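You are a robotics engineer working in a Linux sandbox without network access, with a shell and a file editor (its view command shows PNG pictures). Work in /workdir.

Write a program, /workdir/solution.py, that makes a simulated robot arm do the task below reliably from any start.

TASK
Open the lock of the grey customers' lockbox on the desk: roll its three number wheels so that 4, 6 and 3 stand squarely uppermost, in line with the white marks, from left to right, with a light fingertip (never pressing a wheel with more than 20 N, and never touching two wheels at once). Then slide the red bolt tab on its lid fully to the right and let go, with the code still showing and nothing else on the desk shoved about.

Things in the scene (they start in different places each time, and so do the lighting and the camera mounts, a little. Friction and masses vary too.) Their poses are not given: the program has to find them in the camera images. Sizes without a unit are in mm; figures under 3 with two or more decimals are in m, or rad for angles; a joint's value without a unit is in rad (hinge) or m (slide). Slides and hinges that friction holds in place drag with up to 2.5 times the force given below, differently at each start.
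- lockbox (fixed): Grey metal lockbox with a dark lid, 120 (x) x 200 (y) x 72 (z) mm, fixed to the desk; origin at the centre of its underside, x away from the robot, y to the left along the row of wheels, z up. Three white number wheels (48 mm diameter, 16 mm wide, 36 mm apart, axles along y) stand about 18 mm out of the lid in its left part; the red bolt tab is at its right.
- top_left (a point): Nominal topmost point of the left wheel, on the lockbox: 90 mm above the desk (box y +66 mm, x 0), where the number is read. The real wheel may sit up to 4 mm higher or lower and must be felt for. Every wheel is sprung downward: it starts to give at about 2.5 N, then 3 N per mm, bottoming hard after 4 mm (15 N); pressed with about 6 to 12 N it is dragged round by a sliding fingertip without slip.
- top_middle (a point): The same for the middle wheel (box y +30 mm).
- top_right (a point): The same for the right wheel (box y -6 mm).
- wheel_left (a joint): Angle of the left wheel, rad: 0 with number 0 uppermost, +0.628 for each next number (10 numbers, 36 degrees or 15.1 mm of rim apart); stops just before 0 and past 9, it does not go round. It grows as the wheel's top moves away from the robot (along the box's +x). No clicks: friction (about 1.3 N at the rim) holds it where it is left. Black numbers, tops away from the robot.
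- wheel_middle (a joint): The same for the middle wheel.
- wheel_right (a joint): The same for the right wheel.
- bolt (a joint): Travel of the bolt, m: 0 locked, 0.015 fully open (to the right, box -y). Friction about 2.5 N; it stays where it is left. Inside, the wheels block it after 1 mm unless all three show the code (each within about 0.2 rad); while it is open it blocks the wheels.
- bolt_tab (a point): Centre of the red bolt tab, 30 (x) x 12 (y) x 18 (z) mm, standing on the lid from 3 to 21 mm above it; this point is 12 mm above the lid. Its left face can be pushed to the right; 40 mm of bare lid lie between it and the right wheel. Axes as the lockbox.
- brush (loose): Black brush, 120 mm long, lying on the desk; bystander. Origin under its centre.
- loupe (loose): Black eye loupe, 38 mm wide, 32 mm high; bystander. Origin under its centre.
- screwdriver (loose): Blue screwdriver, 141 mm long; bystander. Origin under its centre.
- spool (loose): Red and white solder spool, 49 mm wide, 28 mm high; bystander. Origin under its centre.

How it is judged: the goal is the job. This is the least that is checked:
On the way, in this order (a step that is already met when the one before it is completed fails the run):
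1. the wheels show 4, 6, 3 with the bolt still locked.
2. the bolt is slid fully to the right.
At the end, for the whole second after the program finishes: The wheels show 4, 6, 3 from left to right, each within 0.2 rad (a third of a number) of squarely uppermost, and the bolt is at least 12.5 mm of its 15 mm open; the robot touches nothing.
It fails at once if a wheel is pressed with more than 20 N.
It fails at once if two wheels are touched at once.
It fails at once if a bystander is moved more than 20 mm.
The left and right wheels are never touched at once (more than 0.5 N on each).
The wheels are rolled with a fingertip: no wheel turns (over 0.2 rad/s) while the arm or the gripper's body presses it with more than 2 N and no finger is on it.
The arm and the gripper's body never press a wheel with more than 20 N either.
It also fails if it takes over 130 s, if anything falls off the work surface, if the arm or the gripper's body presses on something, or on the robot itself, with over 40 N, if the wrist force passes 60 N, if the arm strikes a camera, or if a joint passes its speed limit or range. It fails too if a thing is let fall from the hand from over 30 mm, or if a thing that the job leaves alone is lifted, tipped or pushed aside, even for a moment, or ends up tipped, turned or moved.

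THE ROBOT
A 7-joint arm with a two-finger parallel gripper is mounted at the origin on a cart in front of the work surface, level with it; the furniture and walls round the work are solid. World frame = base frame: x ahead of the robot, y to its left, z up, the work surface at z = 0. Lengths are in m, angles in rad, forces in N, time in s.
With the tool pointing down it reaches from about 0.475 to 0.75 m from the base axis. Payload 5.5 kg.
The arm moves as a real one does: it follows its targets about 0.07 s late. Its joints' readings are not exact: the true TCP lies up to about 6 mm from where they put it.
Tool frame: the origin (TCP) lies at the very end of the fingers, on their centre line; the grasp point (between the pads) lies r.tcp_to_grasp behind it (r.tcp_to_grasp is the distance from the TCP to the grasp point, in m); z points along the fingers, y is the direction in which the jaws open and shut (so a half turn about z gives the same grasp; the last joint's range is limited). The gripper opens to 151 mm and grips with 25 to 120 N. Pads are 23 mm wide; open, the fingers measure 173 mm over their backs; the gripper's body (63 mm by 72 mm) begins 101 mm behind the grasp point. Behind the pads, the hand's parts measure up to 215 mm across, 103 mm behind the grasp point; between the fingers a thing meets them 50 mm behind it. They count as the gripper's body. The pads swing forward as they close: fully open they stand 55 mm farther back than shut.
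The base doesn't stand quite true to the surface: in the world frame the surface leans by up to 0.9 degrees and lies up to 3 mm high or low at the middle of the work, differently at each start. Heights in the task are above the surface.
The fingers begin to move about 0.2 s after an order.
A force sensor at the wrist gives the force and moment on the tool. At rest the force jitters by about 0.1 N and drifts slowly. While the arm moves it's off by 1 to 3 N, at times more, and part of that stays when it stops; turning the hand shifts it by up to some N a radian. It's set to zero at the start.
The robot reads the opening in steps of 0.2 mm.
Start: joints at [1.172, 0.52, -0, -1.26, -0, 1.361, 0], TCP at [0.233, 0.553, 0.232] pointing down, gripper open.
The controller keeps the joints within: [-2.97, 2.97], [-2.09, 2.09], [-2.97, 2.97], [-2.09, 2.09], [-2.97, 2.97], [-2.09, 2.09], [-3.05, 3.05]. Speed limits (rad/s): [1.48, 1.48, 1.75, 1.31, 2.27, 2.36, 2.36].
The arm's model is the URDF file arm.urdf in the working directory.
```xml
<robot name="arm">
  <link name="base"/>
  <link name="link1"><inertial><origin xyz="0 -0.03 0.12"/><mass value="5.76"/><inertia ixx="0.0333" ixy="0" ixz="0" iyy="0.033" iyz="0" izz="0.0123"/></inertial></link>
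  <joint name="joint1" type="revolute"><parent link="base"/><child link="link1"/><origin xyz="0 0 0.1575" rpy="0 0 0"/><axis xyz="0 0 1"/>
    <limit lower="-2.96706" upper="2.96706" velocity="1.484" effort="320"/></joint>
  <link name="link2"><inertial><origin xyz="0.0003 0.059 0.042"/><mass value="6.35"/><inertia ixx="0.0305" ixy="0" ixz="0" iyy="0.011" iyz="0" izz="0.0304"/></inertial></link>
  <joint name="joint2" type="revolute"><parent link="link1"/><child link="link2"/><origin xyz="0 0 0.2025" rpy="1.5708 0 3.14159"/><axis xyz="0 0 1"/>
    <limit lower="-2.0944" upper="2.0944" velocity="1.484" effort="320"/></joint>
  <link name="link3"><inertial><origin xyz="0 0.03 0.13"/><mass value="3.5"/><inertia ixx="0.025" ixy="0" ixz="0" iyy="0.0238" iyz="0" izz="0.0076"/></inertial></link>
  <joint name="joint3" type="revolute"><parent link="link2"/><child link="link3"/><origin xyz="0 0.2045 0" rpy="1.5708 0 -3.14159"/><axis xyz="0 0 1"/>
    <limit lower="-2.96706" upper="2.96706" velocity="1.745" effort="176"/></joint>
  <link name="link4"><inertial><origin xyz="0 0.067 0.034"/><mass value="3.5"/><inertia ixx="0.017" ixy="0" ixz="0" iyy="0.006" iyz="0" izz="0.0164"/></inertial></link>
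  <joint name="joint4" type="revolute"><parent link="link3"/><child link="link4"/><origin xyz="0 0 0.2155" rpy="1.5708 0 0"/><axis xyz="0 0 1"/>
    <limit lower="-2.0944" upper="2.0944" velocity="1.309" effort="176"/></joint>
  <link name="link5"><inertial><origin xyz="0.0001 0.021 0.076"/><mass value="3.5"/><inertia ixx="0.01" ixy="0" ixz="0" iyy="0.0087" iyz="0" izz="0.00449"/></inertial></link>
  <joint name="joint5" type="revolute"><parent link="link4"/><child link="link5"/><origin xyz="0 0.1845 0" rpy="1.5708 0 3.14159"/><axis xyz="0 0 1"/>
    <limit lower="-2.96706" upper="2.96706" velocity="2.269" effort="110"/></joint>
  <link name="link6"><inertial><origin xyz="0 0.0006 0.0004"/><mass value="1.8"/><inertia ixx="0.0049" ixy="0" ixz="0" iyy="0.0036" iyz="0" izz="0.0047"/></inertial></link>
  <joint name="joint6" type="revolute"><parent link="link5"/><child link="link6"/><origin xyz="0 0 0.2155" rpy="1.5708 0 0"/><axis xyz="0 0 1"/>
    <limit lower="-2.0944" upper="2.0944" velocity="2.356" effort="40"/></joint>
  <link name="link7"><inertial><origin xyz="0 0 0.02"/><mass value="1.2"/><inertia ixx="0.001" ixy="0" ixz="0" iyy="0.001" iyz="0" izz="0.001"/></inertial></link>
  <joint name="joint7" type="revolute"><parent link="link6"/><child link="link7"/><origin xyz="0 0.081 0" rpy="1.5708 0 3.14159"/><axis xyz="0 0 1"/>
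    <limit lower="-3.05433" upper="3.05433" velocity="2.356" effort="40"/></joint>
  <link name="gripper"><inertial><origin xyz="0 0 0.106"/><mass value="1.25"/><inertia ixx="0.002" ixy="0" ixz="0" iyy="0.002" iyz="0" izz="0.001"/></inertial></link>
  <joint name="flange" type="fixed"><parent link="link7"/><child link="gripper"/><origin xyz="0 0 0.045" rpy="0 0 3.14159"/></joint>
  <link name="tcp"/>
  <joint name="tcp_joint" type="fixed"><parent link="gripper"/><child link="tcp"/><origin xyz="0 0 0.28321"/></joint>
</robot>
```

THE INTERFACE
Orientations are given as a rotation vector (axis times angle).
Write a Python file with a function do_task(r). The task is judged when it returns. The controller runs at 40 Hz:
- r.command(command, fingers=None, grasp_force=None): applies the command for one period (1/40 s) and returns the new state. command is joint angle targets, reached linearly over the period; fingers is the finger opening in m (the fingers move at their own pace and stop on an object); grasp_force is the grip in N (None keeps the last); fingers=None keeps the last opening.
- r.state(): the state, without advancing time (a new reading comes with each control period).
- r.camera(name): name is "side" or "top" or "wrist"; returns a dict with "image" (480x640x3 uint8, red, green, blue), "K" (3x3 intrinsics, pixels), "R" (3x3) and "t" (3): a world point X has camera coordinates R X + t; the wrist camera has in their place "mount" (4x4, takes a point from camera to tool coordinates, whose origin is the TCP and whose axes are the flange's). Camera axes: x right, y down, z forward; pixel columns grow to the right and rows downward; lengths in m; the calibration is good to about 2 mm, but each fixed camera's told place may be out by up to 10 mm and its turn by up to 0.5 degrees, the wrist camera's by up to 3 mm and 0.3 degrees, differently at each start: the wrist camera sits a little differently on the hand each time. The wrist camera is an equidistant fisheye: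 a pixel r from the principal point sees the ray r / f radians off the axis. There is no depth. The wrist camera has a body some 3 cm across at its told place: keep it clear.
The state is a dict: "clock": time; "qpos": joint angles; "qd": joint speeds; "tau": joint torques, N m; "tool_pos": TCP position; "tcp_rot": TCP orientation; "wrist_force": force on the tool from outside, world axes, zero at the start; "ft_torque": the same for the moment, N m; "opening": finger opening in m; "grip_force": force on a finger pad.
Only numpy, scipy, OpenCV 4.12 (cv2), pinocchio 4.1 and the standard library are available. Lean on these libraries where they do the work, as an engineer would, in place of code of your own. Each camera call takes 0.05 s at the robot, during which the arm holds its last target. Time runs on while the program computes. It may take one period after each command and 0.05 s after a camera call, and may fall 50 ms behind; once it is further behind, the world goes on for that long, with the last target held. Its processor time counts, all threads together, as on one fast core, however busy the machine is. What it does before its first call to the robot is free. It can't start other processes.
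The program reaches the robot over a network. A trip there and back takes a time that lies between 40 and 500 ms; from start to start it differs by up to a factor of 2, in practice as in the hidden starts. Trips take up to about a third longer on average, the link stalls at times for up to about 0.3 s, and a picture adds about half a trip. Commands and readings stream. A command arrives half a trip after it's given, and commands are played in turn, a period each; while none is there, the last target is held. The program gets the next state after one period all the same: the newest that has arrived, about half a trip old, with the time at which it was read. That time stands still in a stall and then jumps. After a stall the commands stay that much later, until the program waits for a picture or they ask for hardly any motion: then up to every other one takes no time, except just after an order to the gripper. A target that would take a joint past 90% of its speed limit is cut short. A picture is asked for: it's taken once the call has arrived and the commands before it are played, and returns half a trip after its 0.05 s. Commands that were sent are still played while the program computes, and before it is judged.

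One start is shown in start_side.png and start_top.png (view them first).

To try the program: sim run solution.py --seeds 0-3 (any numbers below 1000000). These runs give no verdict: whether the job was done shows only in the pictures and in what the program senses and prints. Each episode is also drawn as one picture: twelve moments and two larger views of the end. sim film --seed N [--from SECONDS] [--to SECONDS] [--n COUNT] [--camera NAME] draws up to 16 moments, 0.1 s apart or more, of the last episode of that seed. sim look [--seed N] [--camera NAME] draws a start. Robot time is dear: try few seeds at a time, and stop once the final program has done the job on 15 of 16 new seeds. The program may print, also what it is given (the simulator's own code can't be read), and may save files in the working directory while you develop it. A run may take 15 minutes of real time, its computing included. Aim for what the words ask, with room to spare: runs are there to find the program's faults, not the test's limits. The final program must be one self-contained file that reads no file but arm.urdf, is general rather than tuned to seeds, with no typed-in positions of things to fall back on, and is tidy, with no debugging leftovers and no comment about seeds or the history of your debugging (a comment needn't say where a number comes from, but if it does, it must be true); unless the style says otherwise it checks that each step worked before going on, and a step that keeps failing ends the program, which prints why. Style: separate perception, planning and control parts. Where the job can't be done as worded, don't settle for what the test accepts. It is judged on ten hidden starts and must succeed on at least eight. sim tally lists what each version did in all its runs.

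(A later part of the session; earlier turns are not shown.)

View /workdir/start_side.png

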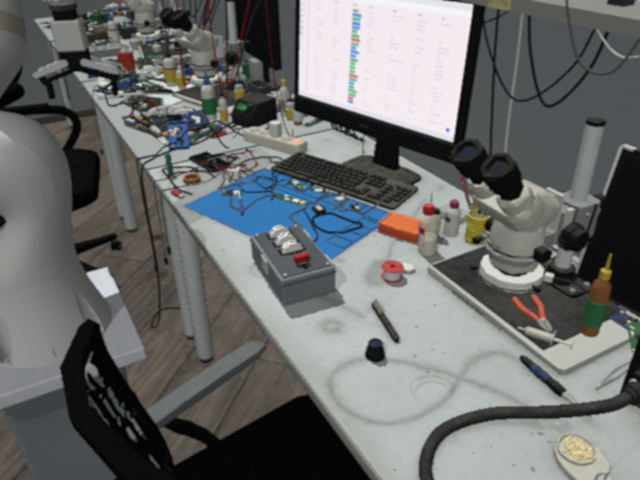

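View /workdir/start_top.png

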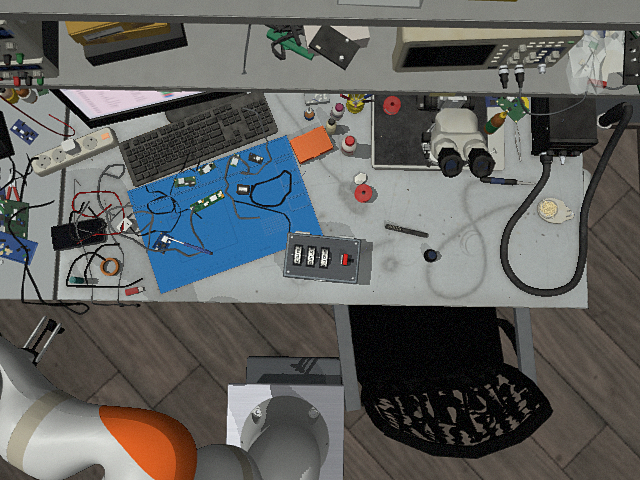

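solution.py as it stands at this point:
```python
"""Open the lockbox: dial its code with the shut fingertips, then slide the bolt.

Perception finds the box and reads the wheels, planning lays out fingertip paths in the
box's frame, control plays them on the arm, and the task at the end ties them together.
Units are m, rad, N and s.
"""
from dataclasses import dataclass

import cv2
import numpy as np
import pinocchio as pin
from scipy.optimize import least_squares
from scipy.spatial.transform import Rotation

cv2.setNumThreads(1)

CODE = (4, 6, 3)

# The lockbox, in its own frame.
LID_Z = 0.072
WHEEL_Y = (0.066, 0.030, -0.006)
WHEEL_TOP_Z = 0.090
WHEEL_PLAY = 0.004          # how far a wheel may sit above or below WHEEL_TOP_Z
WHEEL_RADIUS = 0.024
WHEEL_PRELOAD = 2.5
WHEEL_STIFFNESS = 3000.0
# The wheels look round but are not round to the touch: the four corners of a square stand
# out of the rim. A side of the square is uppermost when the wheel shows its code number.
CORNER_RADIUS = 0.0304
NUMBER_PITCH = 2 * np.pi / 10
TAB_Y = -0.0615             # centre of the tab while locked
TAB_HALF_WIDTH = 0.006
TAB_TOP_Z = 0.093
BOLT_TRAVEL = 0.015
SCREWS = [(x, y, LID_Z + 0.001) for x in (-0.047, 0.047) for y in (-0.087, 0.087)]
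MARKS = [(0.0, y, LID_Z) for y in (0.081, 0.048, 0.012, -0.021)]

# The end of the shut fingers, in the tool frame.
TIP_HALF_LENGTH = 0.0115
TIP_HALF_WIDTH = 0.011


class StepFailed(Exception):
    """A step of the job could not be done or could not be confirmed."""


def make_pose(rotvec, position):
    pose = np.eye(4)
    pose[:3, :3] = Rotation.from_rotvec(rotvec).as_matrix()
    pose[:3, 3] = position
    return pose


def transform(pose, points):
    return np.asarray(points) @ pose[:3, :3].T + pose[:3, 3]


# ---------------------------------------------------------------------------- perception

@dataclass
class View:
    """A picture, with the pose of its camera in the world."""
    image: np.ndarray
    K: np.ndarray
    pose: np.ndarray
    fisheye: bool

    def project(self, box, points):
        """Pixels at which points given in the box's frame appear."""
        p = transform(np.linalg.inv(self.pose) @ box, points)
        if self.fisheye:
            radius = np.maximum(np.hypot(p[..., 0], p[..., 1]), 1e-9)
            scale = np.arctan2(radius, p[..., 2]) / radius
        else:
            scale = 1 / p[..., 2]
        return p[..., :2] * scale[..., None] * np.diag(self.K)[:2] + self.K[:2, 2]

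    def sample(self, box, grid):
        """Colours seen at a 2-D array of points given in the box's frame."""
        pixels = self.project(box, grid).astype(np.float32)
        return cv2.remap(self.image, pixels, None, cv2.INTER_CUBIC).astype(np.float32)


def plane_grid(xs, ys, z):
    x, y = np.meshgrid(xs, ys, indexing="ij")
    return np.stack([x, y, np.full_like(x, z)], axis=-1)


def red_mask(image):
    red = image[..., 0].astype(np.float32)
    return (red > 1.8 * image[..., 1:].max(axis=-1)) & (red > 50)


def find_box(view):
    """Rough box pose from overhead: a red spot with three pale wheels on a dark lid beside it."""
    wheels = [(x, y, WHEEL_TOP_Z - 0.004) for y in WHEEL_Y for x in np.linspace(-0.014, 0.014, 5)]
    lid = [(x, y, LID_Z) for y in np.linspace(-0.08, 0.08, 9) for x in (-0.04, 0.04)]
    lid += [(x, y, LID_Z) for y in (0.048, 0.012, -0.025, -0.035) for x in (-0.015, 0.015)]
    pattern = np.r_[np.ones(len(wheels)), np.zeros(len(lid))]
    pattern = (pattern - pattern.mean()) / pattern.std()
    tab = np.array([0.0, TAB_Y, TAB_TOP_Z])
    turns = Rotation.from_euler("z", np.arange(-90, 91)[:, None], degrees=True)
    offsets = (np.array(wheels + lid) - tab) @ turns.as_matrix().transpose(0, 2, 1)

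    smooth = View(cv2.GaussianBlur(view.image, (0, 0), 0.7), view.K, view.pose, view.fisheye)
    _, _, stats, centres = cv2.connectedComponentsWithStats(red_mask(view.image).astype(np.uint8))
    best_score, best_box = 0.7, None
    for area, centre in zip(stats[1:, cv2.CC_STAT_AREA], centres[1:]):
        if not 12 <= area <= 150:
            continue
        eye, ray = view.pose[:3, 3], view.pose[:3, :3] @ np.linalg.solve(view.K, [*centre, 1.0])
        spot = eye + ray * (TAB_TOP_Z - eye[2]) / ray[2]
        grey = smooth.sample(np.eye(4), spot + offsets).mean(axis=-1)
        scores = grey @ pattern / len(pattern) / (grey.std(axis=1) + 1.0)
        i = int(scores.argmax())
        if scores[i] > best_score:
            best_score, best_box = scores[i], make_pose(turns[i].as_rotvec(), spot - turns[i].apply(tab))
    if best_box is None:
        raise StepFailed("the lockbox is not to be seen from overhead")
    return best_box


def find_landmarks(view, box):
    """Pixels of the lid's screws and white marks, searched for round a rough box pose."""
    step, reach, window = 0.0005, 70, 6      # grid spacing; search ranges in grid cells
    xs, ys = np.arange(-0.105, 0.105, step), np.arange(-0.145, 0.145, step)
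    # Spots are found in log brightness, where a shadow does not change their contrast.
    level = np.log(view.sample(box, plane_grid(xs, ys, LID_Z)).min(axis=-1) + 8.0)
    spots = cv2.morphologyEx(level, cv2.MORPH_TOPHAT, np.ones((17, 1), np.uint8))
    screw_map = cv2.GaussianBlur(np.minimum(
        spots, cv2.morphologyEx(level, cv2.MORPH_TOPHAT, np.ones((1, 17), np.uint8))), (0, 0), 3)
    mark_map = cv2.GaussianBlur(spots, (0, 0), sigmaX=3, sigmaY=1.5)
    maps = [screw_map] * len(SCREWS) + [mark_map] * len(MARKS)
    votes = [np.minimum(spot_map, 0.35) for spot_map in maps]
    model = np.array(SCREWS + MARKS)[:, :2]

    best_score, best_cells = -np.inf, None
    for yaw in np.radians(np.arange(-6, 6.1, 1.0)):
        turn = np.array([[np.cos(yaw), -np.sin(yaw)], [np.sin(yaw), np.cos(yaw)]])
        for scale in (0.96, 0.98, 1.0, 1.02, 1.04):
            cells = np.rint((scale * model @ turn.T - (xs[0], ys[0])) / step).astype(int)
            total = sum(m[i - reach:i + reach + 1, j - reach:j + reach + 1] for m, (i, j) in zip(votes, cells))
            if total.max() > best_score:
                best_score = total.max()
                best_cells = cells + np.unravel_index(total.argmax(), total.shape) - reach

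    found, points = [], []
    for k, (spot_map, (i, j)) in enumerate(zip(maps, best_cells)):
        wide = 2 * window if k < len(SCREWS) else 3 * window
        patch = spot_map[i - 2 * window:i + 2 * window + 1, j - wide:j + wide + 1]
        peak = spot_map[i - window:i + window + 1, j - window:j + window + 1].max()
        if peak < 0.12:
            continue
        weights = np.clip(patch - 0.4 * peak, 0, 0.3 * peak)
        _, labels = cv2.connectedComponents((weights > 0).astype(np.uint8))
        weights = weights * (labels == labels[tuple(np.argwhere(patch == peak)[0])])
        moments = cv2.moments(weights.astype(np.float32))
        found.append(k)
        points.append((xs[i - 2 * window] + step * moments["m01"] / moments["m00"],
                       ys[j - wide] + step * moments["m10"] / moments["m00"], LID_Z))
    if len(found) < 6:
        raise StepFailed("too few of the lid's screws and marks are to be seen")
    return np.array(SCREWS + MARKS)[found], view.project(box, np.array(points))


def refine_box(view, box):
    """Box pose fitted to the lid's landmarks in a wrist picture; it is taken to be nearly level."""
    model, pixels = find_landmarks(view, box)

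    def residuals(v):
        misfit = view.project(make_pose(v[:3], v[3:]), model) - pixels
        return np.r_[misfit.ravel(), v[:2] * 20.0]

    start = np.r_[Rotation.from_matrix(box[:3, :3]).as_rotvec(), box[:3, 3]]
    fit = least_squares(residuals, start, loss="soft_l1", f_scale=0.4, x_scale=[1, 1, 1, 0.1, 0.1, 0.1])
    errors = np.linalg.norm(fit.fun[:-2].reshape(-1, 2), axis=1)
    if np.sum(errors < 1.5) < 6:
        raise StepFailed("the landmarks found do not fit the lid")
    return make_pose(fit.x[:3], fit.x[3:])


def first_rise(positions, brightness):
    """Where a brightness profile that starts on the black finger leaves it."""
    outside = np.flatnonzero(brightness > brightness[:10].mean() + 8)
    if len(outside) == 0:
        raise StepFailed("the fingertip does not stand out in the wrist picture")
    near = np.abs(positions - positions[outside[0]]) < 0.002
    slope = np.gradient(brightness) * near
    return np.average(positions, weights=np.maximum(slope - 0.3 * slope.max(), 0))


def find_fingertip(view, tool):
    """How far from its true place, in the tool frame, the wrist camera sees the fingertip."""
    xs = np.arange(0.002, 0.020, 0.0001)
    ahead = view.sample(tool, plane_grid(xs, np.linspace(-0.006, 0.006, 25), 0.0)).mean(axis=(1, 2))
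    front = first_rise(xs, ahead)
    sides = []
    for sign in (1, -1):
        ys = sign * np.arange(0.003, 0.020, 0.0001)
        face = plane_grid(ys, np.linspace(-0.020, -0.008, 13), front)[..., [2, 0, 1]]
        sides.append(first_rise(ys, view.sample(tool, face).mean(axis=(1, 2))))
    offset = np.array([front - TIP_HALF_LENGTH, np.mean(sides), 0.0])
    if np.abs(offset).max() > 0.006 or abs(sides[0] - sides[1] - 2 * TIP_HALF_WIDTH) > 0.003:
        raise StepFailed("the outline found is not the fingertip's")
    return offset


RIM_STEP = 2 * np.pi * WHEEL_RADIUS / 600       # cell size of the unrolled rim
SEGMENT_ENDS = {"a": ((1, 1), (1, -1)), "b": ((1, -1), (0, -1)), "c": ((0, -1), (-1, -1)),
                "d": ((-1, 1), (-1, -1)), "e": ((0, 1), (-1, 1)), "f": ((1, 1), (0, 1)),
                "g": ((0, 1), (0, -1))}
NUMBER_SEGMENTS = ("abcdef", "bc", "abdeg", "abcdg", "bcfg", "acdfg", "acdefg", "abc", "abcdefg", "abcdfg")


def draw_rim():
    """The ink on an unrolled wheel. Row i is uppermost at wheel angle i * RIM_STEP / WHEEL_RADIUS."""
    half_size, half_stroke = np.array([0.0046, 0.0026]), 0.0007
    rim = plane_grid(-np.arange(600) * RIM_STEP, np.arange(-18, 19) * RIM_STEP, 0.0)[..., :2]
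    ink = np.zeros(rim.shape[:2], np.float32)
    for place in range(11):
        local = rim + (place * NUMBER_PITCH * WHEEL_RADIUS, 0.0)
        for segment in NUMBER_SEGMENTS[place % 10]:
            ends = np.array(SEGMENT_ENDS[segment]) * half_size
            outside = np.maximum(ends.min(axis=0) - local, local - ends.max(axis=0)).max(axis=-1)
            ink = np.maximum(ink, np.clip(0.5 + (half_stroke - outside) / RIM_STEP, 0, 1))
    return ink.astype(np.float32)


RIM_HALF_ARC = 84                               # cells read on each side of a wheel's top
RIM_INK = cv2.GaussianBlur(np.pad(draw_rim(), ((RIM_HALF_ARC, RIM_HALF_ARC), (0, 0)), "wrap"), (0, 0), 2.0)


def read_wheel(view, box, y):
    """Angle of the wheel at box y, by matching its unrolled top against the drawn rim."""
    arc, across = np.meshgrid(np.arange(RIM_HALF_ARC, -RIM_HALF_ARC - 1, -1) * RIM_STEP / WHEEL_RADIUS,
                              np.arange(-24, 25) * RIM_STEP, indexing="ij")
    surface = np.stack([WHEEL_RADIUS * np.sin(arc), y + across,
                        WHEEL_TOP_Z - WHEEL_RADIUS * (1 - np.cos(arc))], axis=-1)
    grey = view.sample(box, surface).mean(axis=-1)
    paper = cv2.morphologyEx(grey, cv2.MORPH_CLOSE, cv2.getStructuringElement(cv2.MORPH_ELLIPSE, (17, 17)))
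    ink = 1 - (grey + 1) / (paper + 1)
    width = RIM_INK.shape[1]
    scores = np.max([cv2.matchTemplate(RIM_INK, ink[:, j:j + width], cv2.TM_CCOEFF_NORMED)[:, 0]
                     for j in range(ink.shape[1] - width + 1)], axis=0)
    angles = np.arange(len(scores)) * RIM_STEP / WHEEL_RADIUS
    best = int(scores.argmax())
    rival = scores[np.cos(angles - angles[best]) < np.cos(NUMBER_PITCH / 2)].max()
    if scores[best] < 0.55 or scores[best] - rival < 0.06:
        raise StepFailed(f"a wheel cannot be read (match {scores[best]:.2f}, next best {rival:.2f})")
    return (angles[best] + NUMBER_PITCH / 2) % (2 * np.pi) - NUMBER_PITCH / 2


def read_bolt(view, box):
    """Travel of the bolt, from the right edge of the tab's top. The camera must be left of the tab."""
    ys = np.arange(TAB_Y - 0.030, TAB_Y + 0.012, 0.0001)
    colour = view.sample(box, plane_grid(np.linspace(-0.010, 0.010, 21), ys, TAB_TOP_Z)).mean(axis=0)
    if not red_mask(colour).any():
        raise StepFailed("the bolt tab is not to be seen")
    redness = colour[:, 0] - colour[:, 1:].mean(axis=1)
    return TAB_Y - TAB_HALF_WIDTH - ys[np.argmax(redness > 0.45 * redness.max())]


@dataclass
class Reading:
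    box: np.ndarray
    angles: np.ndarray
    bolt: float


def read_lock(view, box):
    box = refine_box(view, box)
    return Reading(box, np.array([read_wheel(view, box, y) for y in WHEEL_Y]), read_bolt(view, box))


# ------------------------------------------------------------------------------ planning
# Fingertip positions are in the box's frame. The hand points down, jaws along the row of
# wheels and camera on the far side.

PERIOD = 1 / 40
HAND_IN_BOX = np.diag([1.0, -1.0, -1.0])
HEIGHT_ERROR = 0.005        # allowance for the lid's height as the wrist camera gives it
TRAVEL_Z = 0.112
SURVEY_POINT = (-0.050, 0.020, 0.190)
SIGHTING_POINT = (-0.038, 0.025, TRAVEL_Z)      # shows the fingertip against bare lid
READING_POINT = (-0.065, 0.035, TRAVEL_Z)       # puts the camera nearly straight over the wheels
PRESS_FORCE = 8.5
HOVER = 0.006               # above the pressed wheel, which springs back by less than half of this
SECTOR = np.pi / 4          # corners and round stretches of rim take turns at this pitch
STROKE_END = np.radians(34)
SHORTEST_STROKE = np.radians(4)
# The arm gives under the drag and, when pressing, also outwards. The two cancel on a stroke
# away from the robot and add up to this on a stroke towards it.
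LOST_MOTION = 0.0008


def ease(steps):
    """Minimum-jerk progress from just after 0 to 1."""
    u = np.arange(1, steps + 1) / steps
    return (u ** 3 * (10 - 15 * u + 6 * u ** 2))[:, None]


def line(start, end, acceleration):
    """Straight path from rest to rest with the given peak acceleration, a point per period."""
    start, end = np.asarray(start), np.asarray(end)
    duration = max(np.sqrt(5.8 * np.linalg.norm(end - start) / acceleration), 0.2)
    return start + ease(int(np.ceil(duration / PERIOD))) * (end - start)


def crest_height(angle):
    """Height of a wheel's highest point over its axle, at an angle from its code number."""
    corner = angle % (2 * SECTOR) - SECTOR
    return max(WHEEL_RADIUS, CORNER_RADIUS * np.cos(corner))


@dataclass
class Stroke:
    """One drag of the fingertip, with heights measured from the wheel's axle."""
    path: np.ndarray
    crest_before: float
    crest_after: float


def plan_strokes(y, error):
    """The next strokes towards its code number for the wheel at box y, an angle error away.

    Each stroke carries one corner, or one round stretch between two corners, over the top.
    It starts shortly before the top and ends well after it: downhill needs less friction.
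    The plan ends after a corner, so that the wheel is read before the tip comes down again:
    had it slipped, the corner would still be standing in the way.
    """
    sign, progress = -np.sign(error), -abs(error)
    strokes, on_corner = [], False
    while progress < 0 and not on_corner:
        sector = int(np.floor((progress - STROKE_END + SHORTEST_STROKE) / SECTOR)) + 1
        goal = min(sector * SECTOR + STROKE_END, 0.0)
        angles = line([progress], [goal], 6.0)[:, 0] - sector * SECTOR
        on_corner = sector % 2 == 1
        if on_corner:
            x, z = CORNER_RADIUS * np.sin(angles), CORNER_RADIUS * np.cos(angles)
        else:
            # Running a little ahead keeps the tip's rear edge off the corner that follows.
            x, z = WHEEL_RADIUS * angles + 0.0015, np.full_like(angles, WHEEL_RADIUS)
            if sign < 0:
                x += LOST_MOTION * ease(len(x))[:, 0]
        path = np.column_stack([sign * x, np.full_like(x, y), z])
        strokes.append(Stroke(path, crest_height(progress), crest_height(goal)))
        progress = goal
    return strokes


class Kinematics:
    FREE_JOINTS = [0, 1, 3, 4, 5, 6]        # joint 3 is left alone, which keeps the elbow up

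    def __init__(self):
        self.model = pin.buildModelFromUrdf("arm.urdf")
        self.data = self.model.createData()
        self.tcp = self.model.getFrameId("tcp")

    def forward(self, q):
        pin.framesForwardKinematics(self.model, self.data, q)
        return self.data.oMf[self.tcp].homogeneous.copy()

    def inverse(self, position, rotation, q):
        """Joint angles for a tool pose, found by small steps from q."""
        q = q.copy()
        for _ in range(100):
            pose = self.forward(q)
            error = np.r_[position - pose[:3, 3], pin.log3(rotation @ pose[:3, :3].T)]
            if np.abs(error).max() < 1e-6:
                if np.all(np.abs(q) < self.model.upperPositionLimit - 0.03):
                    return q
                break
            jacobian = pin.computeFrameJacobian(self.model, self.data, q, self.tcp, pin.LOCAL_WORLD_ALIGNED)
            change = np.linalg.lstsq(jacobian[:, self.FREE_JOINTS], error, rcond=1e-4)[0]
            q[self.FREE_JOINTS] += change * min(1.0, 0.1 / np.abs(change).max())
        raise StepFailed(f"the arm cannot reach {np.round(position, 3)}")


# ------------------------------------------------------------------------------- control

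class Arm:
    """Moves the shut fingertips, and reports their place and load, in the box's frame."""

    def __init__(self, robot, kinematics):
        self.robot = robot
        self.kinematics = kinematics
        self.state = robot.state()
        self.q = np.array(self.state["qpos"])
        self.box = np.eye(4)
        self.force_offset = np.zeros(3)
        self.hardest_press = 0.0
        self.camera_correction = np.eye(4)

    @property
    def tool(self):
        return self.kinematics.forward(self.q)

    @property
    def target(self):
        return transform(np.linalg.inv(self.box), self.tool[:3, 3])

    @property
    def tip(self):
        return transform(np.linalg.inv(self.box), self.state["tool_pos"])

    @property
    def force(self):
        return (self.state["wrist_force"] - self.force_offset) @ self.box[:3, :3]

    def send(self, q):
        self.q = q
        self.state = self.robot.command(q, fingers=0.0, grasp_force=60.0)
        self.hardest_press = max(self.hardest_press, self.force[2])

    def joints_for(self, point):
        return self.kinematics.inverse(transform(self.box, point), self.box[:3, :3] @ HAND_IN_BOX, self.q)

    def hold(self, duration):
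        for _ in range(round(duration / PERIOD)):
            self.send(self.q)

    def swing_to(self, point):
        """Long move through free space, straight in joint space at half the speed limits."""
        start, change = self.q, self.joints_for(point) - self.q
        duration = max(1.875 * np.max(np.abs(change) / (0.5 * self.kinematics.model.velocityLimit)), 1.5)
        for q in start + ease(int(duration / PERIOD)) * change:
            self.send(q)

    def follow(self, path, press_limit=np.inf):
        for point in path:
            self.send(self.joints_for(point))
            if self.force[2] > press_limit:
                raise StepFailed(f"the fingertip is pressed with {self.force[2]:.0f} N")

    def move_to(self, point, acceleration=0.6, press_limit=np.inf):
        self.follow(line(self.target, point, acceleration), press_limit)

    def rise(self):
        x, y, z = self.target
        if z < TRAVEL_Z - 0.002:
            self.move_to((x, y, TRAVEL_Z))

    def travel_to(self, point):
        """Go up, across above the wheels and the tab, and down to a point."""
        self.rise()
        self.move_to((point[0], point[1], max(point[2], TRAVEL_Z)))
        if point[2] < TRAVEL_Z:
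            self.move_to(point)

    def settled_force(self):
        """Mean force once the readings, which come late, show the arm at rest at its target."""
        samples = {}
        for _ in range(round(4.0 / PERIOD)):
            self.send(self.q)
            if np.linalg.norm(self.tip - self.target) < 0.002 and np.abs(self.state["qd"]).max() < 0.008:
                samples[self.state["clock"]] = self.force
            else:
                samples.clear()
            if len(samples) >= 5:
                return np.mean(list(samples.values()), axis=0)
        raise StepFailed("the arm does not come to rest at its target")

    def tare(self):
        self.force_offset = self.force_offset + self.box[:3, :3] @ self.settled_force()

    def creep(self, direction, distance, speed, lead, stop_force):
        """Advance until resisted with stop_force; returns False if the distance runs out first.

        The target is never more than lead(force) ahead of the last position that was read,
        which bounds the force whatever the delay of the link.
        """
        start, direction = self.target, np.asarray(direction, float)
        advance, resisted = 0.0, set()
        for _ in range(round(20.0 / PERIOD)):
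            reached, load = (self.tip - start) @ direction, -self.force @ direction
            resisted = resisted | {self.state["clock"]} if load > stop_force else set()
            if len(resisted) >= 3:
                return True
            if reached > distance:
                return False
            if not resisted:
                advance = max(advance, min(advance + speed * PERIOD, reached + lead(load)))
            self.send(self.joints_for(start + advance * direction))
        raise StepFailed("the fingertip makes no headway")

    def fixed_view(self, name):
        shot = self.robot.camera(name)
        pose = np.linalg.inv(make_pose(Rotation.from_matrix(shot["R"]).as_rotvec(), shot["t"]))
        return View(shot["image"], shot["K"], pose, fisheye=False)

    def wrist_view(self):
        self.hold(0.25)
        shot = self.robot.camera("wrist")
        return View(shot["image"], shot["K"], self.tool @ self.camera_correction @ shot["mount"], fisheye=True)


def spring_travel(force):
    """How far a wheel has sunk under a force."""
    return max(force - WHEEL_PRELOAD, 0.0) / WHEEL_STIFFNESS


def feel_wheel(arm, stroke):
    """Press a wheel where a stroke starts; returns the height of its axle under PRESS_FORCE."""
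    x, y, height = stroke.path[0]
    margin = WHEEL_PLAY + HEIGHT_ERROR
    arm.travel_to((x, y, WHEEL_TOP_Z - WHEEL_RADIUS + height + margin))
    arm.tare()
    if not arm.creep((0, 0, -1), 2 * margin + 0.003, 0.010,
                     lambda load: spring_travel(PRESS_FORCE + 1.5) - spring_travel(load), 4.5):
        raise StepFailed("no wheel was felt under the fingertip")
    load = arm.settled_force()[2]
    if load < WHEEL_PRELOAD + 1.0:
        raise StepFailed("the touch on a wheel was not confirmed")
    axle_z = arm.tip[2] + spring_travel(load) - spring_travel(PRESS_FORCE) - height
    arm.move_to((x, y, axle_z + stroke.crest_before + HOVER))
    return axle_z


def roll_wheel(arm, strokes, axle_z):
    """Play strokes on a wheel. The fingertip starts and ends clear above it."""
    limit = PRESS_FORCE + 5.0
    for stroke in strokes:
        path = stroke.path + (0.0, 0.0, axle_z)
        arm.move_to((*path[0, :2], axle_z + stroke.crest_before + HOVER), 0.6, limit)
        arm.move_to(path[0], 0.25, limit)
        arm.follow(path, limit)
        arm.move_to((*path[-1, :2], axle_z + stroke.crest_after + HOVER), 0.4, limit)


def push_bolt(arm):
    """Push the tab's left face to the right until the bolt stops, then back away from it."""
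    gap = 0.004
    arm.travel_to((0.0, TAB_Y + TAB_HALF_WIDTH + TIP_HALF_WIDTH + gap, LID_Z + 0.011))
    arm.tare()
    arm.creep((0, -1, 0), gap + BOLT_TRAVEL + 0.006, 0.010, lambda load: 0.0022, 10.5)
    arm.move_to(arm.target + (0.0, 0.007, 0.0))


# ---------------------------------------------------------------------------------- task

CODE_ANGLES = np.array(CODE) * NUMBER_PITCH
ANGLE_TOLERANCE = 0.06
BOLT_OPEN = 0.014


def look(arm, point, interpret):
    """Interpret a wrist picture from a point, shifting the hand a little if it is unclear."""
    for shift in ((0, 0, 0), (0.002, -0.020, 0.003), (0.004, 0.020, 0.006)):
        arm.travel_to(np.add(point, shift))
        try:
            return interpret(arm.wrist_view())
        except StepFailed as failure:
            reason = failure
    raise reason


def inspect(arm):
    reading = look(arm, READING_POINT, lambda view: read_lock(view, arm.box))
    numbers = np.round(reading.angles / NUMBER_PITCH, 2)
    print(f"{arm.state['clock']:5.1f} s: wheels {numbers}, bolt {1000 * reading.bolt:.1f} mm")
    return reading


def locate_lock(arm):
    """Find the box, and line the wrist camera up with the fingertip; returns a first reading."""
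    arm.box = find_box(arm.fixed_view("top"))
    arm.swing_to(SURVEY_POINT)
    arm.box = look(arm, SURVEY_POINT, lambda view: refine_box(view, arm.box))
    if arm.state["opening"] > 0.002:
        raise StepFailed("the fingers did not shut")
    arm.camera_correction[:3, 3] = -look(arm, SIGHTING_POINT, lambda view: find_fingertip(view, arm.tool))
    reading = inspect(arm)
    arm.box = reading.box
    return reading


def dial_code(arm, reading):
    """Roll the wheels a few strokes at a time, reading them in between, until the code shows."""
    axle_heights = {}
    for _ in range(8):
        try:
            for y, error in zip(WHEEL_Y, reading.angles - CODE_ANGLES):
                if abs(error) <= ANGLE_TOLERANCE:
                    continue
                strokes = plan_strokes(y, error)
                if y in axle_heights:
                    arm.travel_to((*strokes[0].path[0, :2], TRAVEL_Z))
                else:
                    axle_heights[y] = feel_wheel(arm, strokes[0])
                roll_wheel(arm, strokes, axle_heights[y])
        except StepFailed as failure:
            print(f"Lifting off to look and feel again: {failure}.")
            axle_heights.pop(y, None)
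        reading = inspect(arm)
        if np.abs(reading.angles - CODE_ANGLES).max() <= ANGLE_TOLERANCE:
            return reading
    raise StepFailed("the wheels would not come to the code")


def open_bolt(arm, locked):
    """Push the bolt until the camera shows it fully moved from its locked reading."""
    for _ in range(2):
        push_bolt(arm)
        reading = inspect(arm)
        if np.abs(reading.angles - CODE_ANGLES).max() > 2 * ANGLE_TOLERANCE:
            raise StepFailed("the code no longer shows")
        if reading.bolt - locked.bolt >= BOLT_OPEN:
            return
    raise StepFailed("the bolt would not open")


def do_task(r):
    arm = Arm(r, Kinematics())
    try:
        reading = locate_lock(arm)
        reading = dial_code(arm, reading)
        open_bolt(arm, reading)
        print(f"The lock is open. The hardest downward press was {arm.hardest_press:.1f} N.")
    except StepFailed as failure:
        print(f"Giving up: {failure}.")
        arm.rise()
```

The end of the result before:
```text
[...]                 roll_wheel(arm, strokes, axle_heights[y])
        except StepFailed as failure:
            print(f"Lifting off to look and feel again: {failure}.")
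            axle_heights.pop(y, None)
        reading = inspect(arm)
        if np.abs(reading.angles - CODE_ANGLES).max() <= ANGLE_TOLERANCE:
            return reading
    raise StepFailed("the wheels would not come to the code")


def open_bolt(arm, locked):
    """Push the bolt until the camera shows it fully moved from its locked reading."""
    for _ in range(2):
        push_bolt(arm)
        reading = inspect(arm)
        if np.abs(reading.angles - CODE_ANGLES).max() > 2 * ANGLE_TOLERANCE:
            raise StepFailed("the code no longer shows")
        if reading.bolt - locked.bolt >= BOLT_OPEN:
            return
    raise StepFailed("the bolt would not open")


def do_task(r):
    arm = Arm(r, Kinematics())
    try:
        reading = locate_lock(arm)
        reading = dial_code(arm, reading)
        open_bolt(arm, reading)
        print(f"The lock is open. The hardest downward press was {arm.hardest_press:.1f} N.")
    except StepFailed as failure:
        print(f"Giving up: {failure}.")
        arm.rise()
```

```bash
cd /workdir; python3 - <<'E'
s=open('solution.py').read()
def rep(a,b):
    global s
    assert s.count(a)==1,a
    s=s.replace(a,b)
rep('''    if arm.state["opening"] > 0.002:
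        raise StepFailed("the fingers did not shut")
''','''    arm.wait_until_shut()
''')
rep('''    def swing_to(''','''    def wait_until_shut(self):
        for _ in range(round(4.0 / PERIOD)):
            if self.state["opening"] < 0.001:
                return
            self.send(self.q)
        raise StepFailed("the fingers did not shut")

    def swing_to(''')
open('solution.py','w').write(s)
E
sim run solution.py --seeds 1000-1007
```

```text
seed 1000: ran (53.91 s)
  peaks (forces smoothed over 0.04 s; joint_speed as a share of its limit): {'wrist_N': 19.35, 'joint_speed': 0.5}
  printed:
      6.8 s: wheels [1.15 6.53 5.43], bolt -0.4 mm
     32.1 s: wheels [3.73 6.28 3.27], bolt -0.3 mm
     41.7 s: wheels [3.98 6.   2.97], bolt -0.3 mm
     52.0 s: wheels [3.98 6.   2.97], bolt 14.5 mm
    The lock is open. The hardest downward press was 9.1 N.
seed 1001: ran (57.69 s)
  peaks (forces smoothed over 0.04 s; joint_speed as a share of its limit): {'wrist_N': 18.13, 'joint_speed': 0.5}
  printed:
      7.9 s: wheels [1.62 7.87 3.82], bolt -0.3 mm
     34.0 s: wheels [3.73 6.27 3.28], bolt -0.4 mm
     43.7 s: wheels [3.98 5.98 3.  ], bolt -0.3 mm
     55.5 s: wheels [3.98 5.98 3.  ], bolt 14.5 mm
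    The lock is open. The hardest downward press was 9.6 N.
seed 1002: ran (63.0 s)
  peaks (forces smoothed over 0.04 s; joint_speed as a share of its limit): {'wrist_N': 19.17, 'joint_speed': 0.5}
  printed:
      7.5 s: wheels [0.67 7.43 4.03], bolt -0.4 mm
     31.7 s: wheels [1.25 6.3  3.32], bolt -0.4 mm
     44.4 s: wheels [3.73 5.98 3.  ], bolt -0.4 mm
     49.2 s: wheels [4.   5.98 3.  ], bolt -0.4 mm
     60.9 s: wheels [4.   5.98 3.  ], bolt 14.4 mm
    The lock is open. The hardest downward press was 9.6 N.
seed 1003: ran (49.55 s)
  peaks (forces smoothed over 0.04 s; joint_speed as a share of its limit): {'wrist_N': 18.27, 'joint_speed': 0.5}
  printed:
      6.9 s: wheels [2.37 5.07 4.5 ], bolt -0.3 mm
     27.1 s: wheels [3.73 5.77 3.3 ], bolt -0.3 mm
     36.8 s: wheels [4.   5.98 3.  ], bolt -0.3 mm
     47.5 s: wheels [4.   5.98 3.  ], bolt 14.4 mm
    The lock is open. The hardest downward press was 9.3 N.
seed 1004: ran (68.83 s)
  peaks (forces smoothed over 0.04 s; joint_speed as a share of its limit): {'wrist_N': 19.24, 'joint_speed': 0.5}
  printed:
      8.3 s: wheels [2.73 7.13 6.35], bolt -0.3 mm
     34.2 s: wheels [3.73 6.3  5.78], bolt -0.2 mm
     46.7 s: wheels [3.98 5.97 3.28], bolt -0.2 mm
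     51.8 s: wheels [3.98 5.97 3.  ], bolt -0.2 mm
     66.4 s: wheels [3.98 5.97 3.  ], bolt 14.6 mm
    The lock is open. The hardest downward press was 9.6 N.
seed 1005: ran (53.68 s)
  peaks (forces smoothed over 0.04 s; joint_speed as a share of its limit): {'wrist_N': 19.44, 'joint_speed': 0.5}
  printed:
      6.8 s: wheels [2.63 4.42 5.82], bolt -0.2 mm
     31.6 s: wheels [3.73 5.75 3.28], bolt -0.3 mm
     41.4 s: wheels [3.98 6.   3.  ], bolt -0.3 mm
     51.7 s: wheels [3.98 6.   3.  ], bolt 14.5 mm
    The lock is open. The hardest downward press was 9.5 N.
seed 1006: ran (63.29 s)
  peaks (forces smoothed over 0.04 s; joint_speed as a share of its limit): {'wrist_N': 20.45, 'joint_speed': 0.5}
  printed:
      8.0 s: wheels [1.68 7.77 5.13], bolt -0.3 mm
     36.7 s: wheels [3.73 6.25 3.32], bolt -0.3 mm
     46.6 s: wheels [3.98 5.98 3.  ], bolt -0.3 mm
     60.8 s: wheels [3.98 5.98 3.  ], bolt 14.4 mm
    The lock is open. The hardest downward press was 9.3 N.
seed 1007: ran (60.18 s)
  peaks (forces smoothed over 0.04 s; joint_speed as a share of its limit): {'wrist_N': 20.78, 'joint_speed': 0.5}
  printed:
      7.2 s: wheels [2.28 4.7  5.92], bolt -0.2 mm
     35.1 s: wheels [3.73 5.75 3.3 ], bolt -0.3 mm
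     45.0 s: wheels [3.98 6.   3.  ], bolt -0.3 mm
     57.8 s: wheels [3.98 6.   3.  ], bolt 14.5 mm
    The lock is open. The hardest downward press was 9.3 N.
seed 1000 drawn, picture: /workdir/pics/film_25_1000.png
seed 1001 drawn, picture: /workdir/pics/film_25_1001.png
seed 1002 drawn, picture: /workdir/pics/film_25_1002.png
seed 1003 drawn, picture: /workdir/pics/film_25_1003.png
seed 1004 drawn, picture: /workdir/pics/film_25_1004.png
seed 1005 drawn, picture: /workdir/pics/film_25_1005.png
seed 1006 drawn, picture: /workdir/pics/film_25_1006.png
seed 1007 drawn, picture: /workdir/pics/film_25_1007.png
8 run
```

```bash
cd /workdir; sim run solution.py --seeds 1008-1015; sim tally; python3 - <<'E'
import cv2,glob,numpy as np
ims=[]
for s in range(1000,1016):
    a=cv2.imread(sorted(glob.glob(f'pics/film_*_{s}.png'))[-1])[675:,:600][90:230,205:435]
    a=cv2.resize((255*(a/255)**.7).astype(np.uint8),None,fx=2,fy=2,interpolation=cv2.INTER_CUBIC);cv2.putText(a,str(s),(4,18),0,.6,(0,255,255),2);ims.append(a)
cv2.imwrite('dev/m.png',np.vstack([np.hstack(ims[i:i+4]) for i in range(0,16,4)]))
E
```

View /workdir/dev/m.png

```text
seed 1008: ran (53.3 s)
  peaks (forces smoothed over 0.04 s; joint_speed as a share of its limit): {'wrist_N': 19.3, 'joint_speed': 0.5}
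  printed:
      6.9 s: wheels [1.72 5.13 4.37], bolt -0.3 mm
     30.1 s: wheels [3.75 5.75 3.3 ], bolt -0.3 mm
     40.0 s: wheels [4. 6. 3.], bolt -0.3 mm
     51.2 s: wheels [4. 6. 3.], bolt 14.5 mm
    The lock is open. The hardest downward press was 9.8 N.
seed 1009: ran (44.38 s)
  peaks (forces smoothed over 0.04 s; joint_speed as a share of its limit): {'wrist_N': 20.19, 'joint_speed': 0.5}
  printed:
      7.6 s: wheels [2.7  5.92 4.37], bolt -0.4 mm
     23.3 s: wheels [3.73 5.92 3.3 ], bolt -0.3 mm
     30.8 s: wheels [3.98 5.92 2.98], bolt -0.3 mm
     42.2 s: wheels [3.98 5.92 3.  ], bolt 14.4 mm
    The lock is open. The hardest downward press was 9.4 N.
seed 1010: ran (55.75 s)
  peaks (forces smoothed over 0.04 s; joint_speed as a share of its limit): {'wrist_N': 19.92, 'joint_speed': 0.5}
  printed:
      7.7 s: wheels [2.57 3.95 3.95], bolt -0.3 mm
     30.5 s: wheels [3.73 5.75 3.3 ], bolt -0.2 mm
     40.2 s: wheels [4.   5.98 2.97], bolt -0.2 mm
     53.4 s: wheels [4.   5.98 2.97], bolt 14.5 mm
    The lock is open. The hardest downward press was 9.2 N.
seed 1011: ran (59.29 s)
  peaks (forces smoothed over 0.04 s; joint_speed as a share of its limit): {'wrist_N': 20.84, 'joint_speed': 0.5}
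  printed:
      7.3 s: wheels [1.3  4.38 5.02], bolt -0.3 mm
     35.2 s: wheels [3.72 5.72 3.28], bolt -0.3 mm
     45.0 s: wheels [3.98 5.98 2.98], bolt -0.3 mm
     57.0 s: wheels [3.98 5.98 2.98], bolt 14.5 mm
    The lock is open. The hardest downward press was 9.9 N.
seed 1012: ran (63.53 s)
  peaks (forces smoothed over 0.04 s; joint_speed as a share of its limit): {'wrist_N': 20.57, 'joint_speed': 0.5}
  printed:
      7.6 s: wheels [3.2  4.83 5.38], bolt -0.3 mm
     36.6 s: wheels [3.72 5.73 3.3 ], bolt -0.2 mm
     46.7 s: wheels [3.98 5.98 3.02], bolt -0.2 mm
     61.1 s: wheels [3.98 5.98 3.02], bolt 14.6 mm
    The lock is open. The hardest downward press was 9.5 N.
seed 1013: ran (54.84 s)
  peaks (forces smoothed over 0.04 s; joint_speed as a share of its limit): {'wrist_N': 17.58, 'joint_speed': 0.5}
  printed:
      8.2 s: wheels [3.18 6.4  4.27], bolt -0.1 mm
     31.5 s: wheels [3.75 5.98 3.28], bolt -0.2 mm
     39.1 s: wheels [3.97 5.98 2.98], bolt -0.2 mm
     52.6 s: wheels [3.97 5.98 2.98], bolt 14.6 mm
    The lock is open. The hardest downward press was 9.2 N.
seed 1014: ran (57.23 s)
  peaks (forces smoothed over 0.04 s; joint_speed as a share of its limit): {'wrist_N': 19.26, 'joint_speed': 0.5}
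  printed:
      7.0 s: wheels [2.07 8.02 5.08], bolt -0.3 mm
     34.6 s: wheels [3.77 6.32 3.27], bolt -0.4 mm
     44.4 s: wheels [3.98 6.   2.98], bolt -0.4 mm
     55.2 s: wheels [3.98 6.   2.98], bolt 14.4 mm
    The lock is open. The hardest downward press was 9.5 N.
seed 1015: ran (55.69 s)
  peaks (forces smoothed over 0.04 s; joint_speed as a share of its limit): {'wrist_N': 20.39, 'joint_speed': 0.5}
  printed:
      6.7 s: wheels [2.23 4.32 5.88], bolt -0.4 mm
     33.9 s: wheels [3.73 5.73 3.28], bolt -0.4 mm
     43.7 s: wheels [3.98 5.97 2.98], bolt -0.4 mm
     53.7 s: wheels [3.98 5.97 2.98], bolt 14.4 mm
    The lock is open. The hardest downward press was 10.4 N.
seed 1008 drawn, picture: /workdir/pics/film_33_1008.png
seed 1009 drawn, picture: /workdir/pics/film_33_1009.png
seed 1010 drawn, picture: /workdir/pics/film_33_1010.png
seed 1011 drawn, picture: /workdir/pics/film_33_1011.png
seed 1012 drawn, picture: /workdir/pics/film_33_1012.png
seed 1013 drawn, picture: /workdir/pics/film_33_1013.png
seed 1014 drawn, picture: /workdir/pics/film_33_1014.png
seed 1015 drawn, picture: /workdir/pics/film_33_1015.png
8 run
version 1, dev/p0.py: 1 runs, on seeds 0; peak wrist force 0 N, highest fall 0 mm, largest shift of a thing to be left alone 0 mm
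version 2, dev/p1.py: 2 runs, on seeds 0-1; peak wrist force 79 N, highest fall 0 mm, largest shift of a thing to be left alone 0 mm
version 3, dev/run.py: 1 runs, on seeds 1; peak wrist force 61 N, highest fall 0 mm, largest shift of a thing to be left alone 0 mm
version 4, dev/run.py: 1 runs, on seeds 1; peak wrist force 7 N, highest fall 0 mm, largest shift of a thing to be left alone 0 mm
version 5, dev/run.py: 1 runs, on seeds 1; peak wrist force 6 N, highest fall 0 mm, largest shift of a thing to be left alone 0 mm
version 6, dev/run.py: 1 runs, on seeds 1; peak wrist force 6 N, highest fall 0 mm, largest shift of a thing to be left alone 0 mm
version 7, dev/run.py: 2 runs, on seeds 0-1; peak wrist force 9 N, highest fall 0 mm, largest shift of a thing to be left alone 0 mm
version 8, dev/run.py: 4 runs, on seeds 2-5; peak wrist force 20 N, highest fall 0 mm, largest shift of a thing to be left alone 0 mm
version 9, dev/run.py: 4 runs, on seeds 6-9; peak wrist force 20 N, highest fall 0 mm, largest shift of a thing to be left alone 0 mm
version 10, solution.py as it stands: 16 runs, on seeds 1000-1015; peak wrist force 21 N, highest fall 0 mm, largest shift of a thing to be left alone 0 mm
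```

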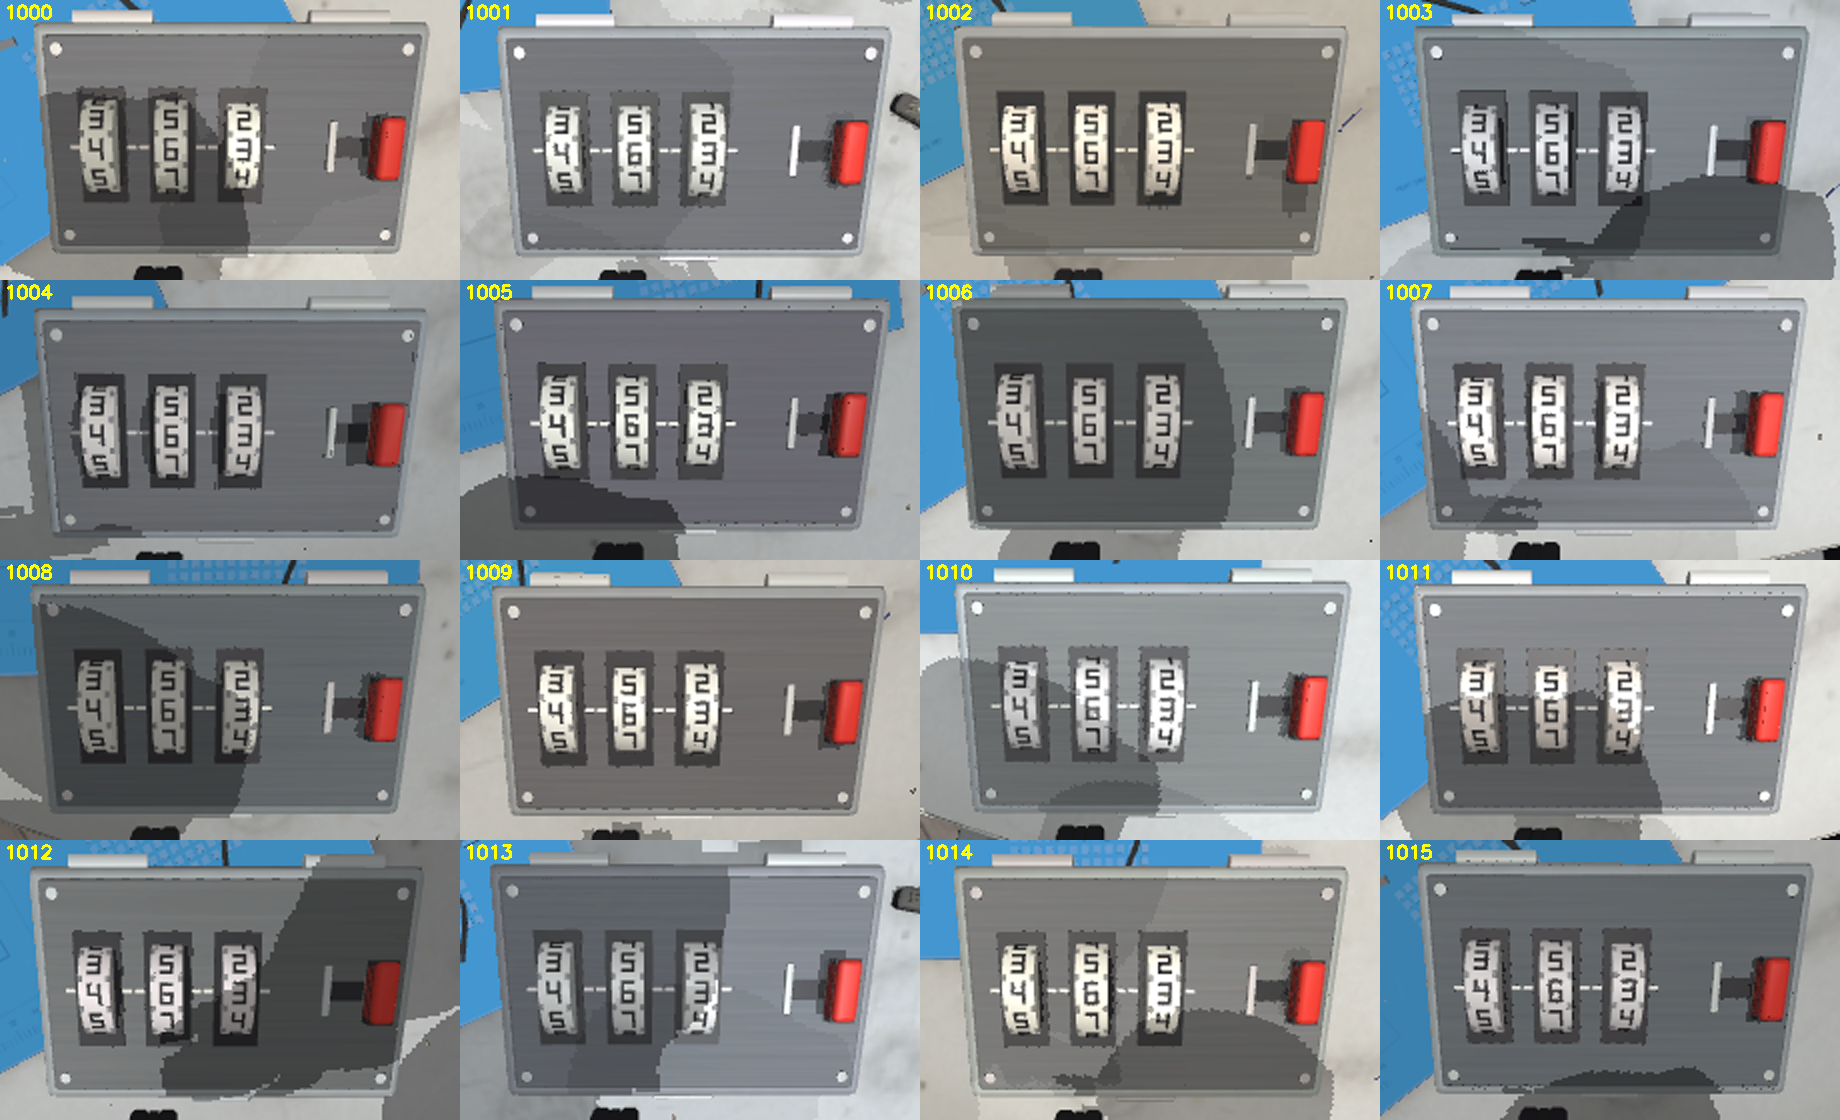

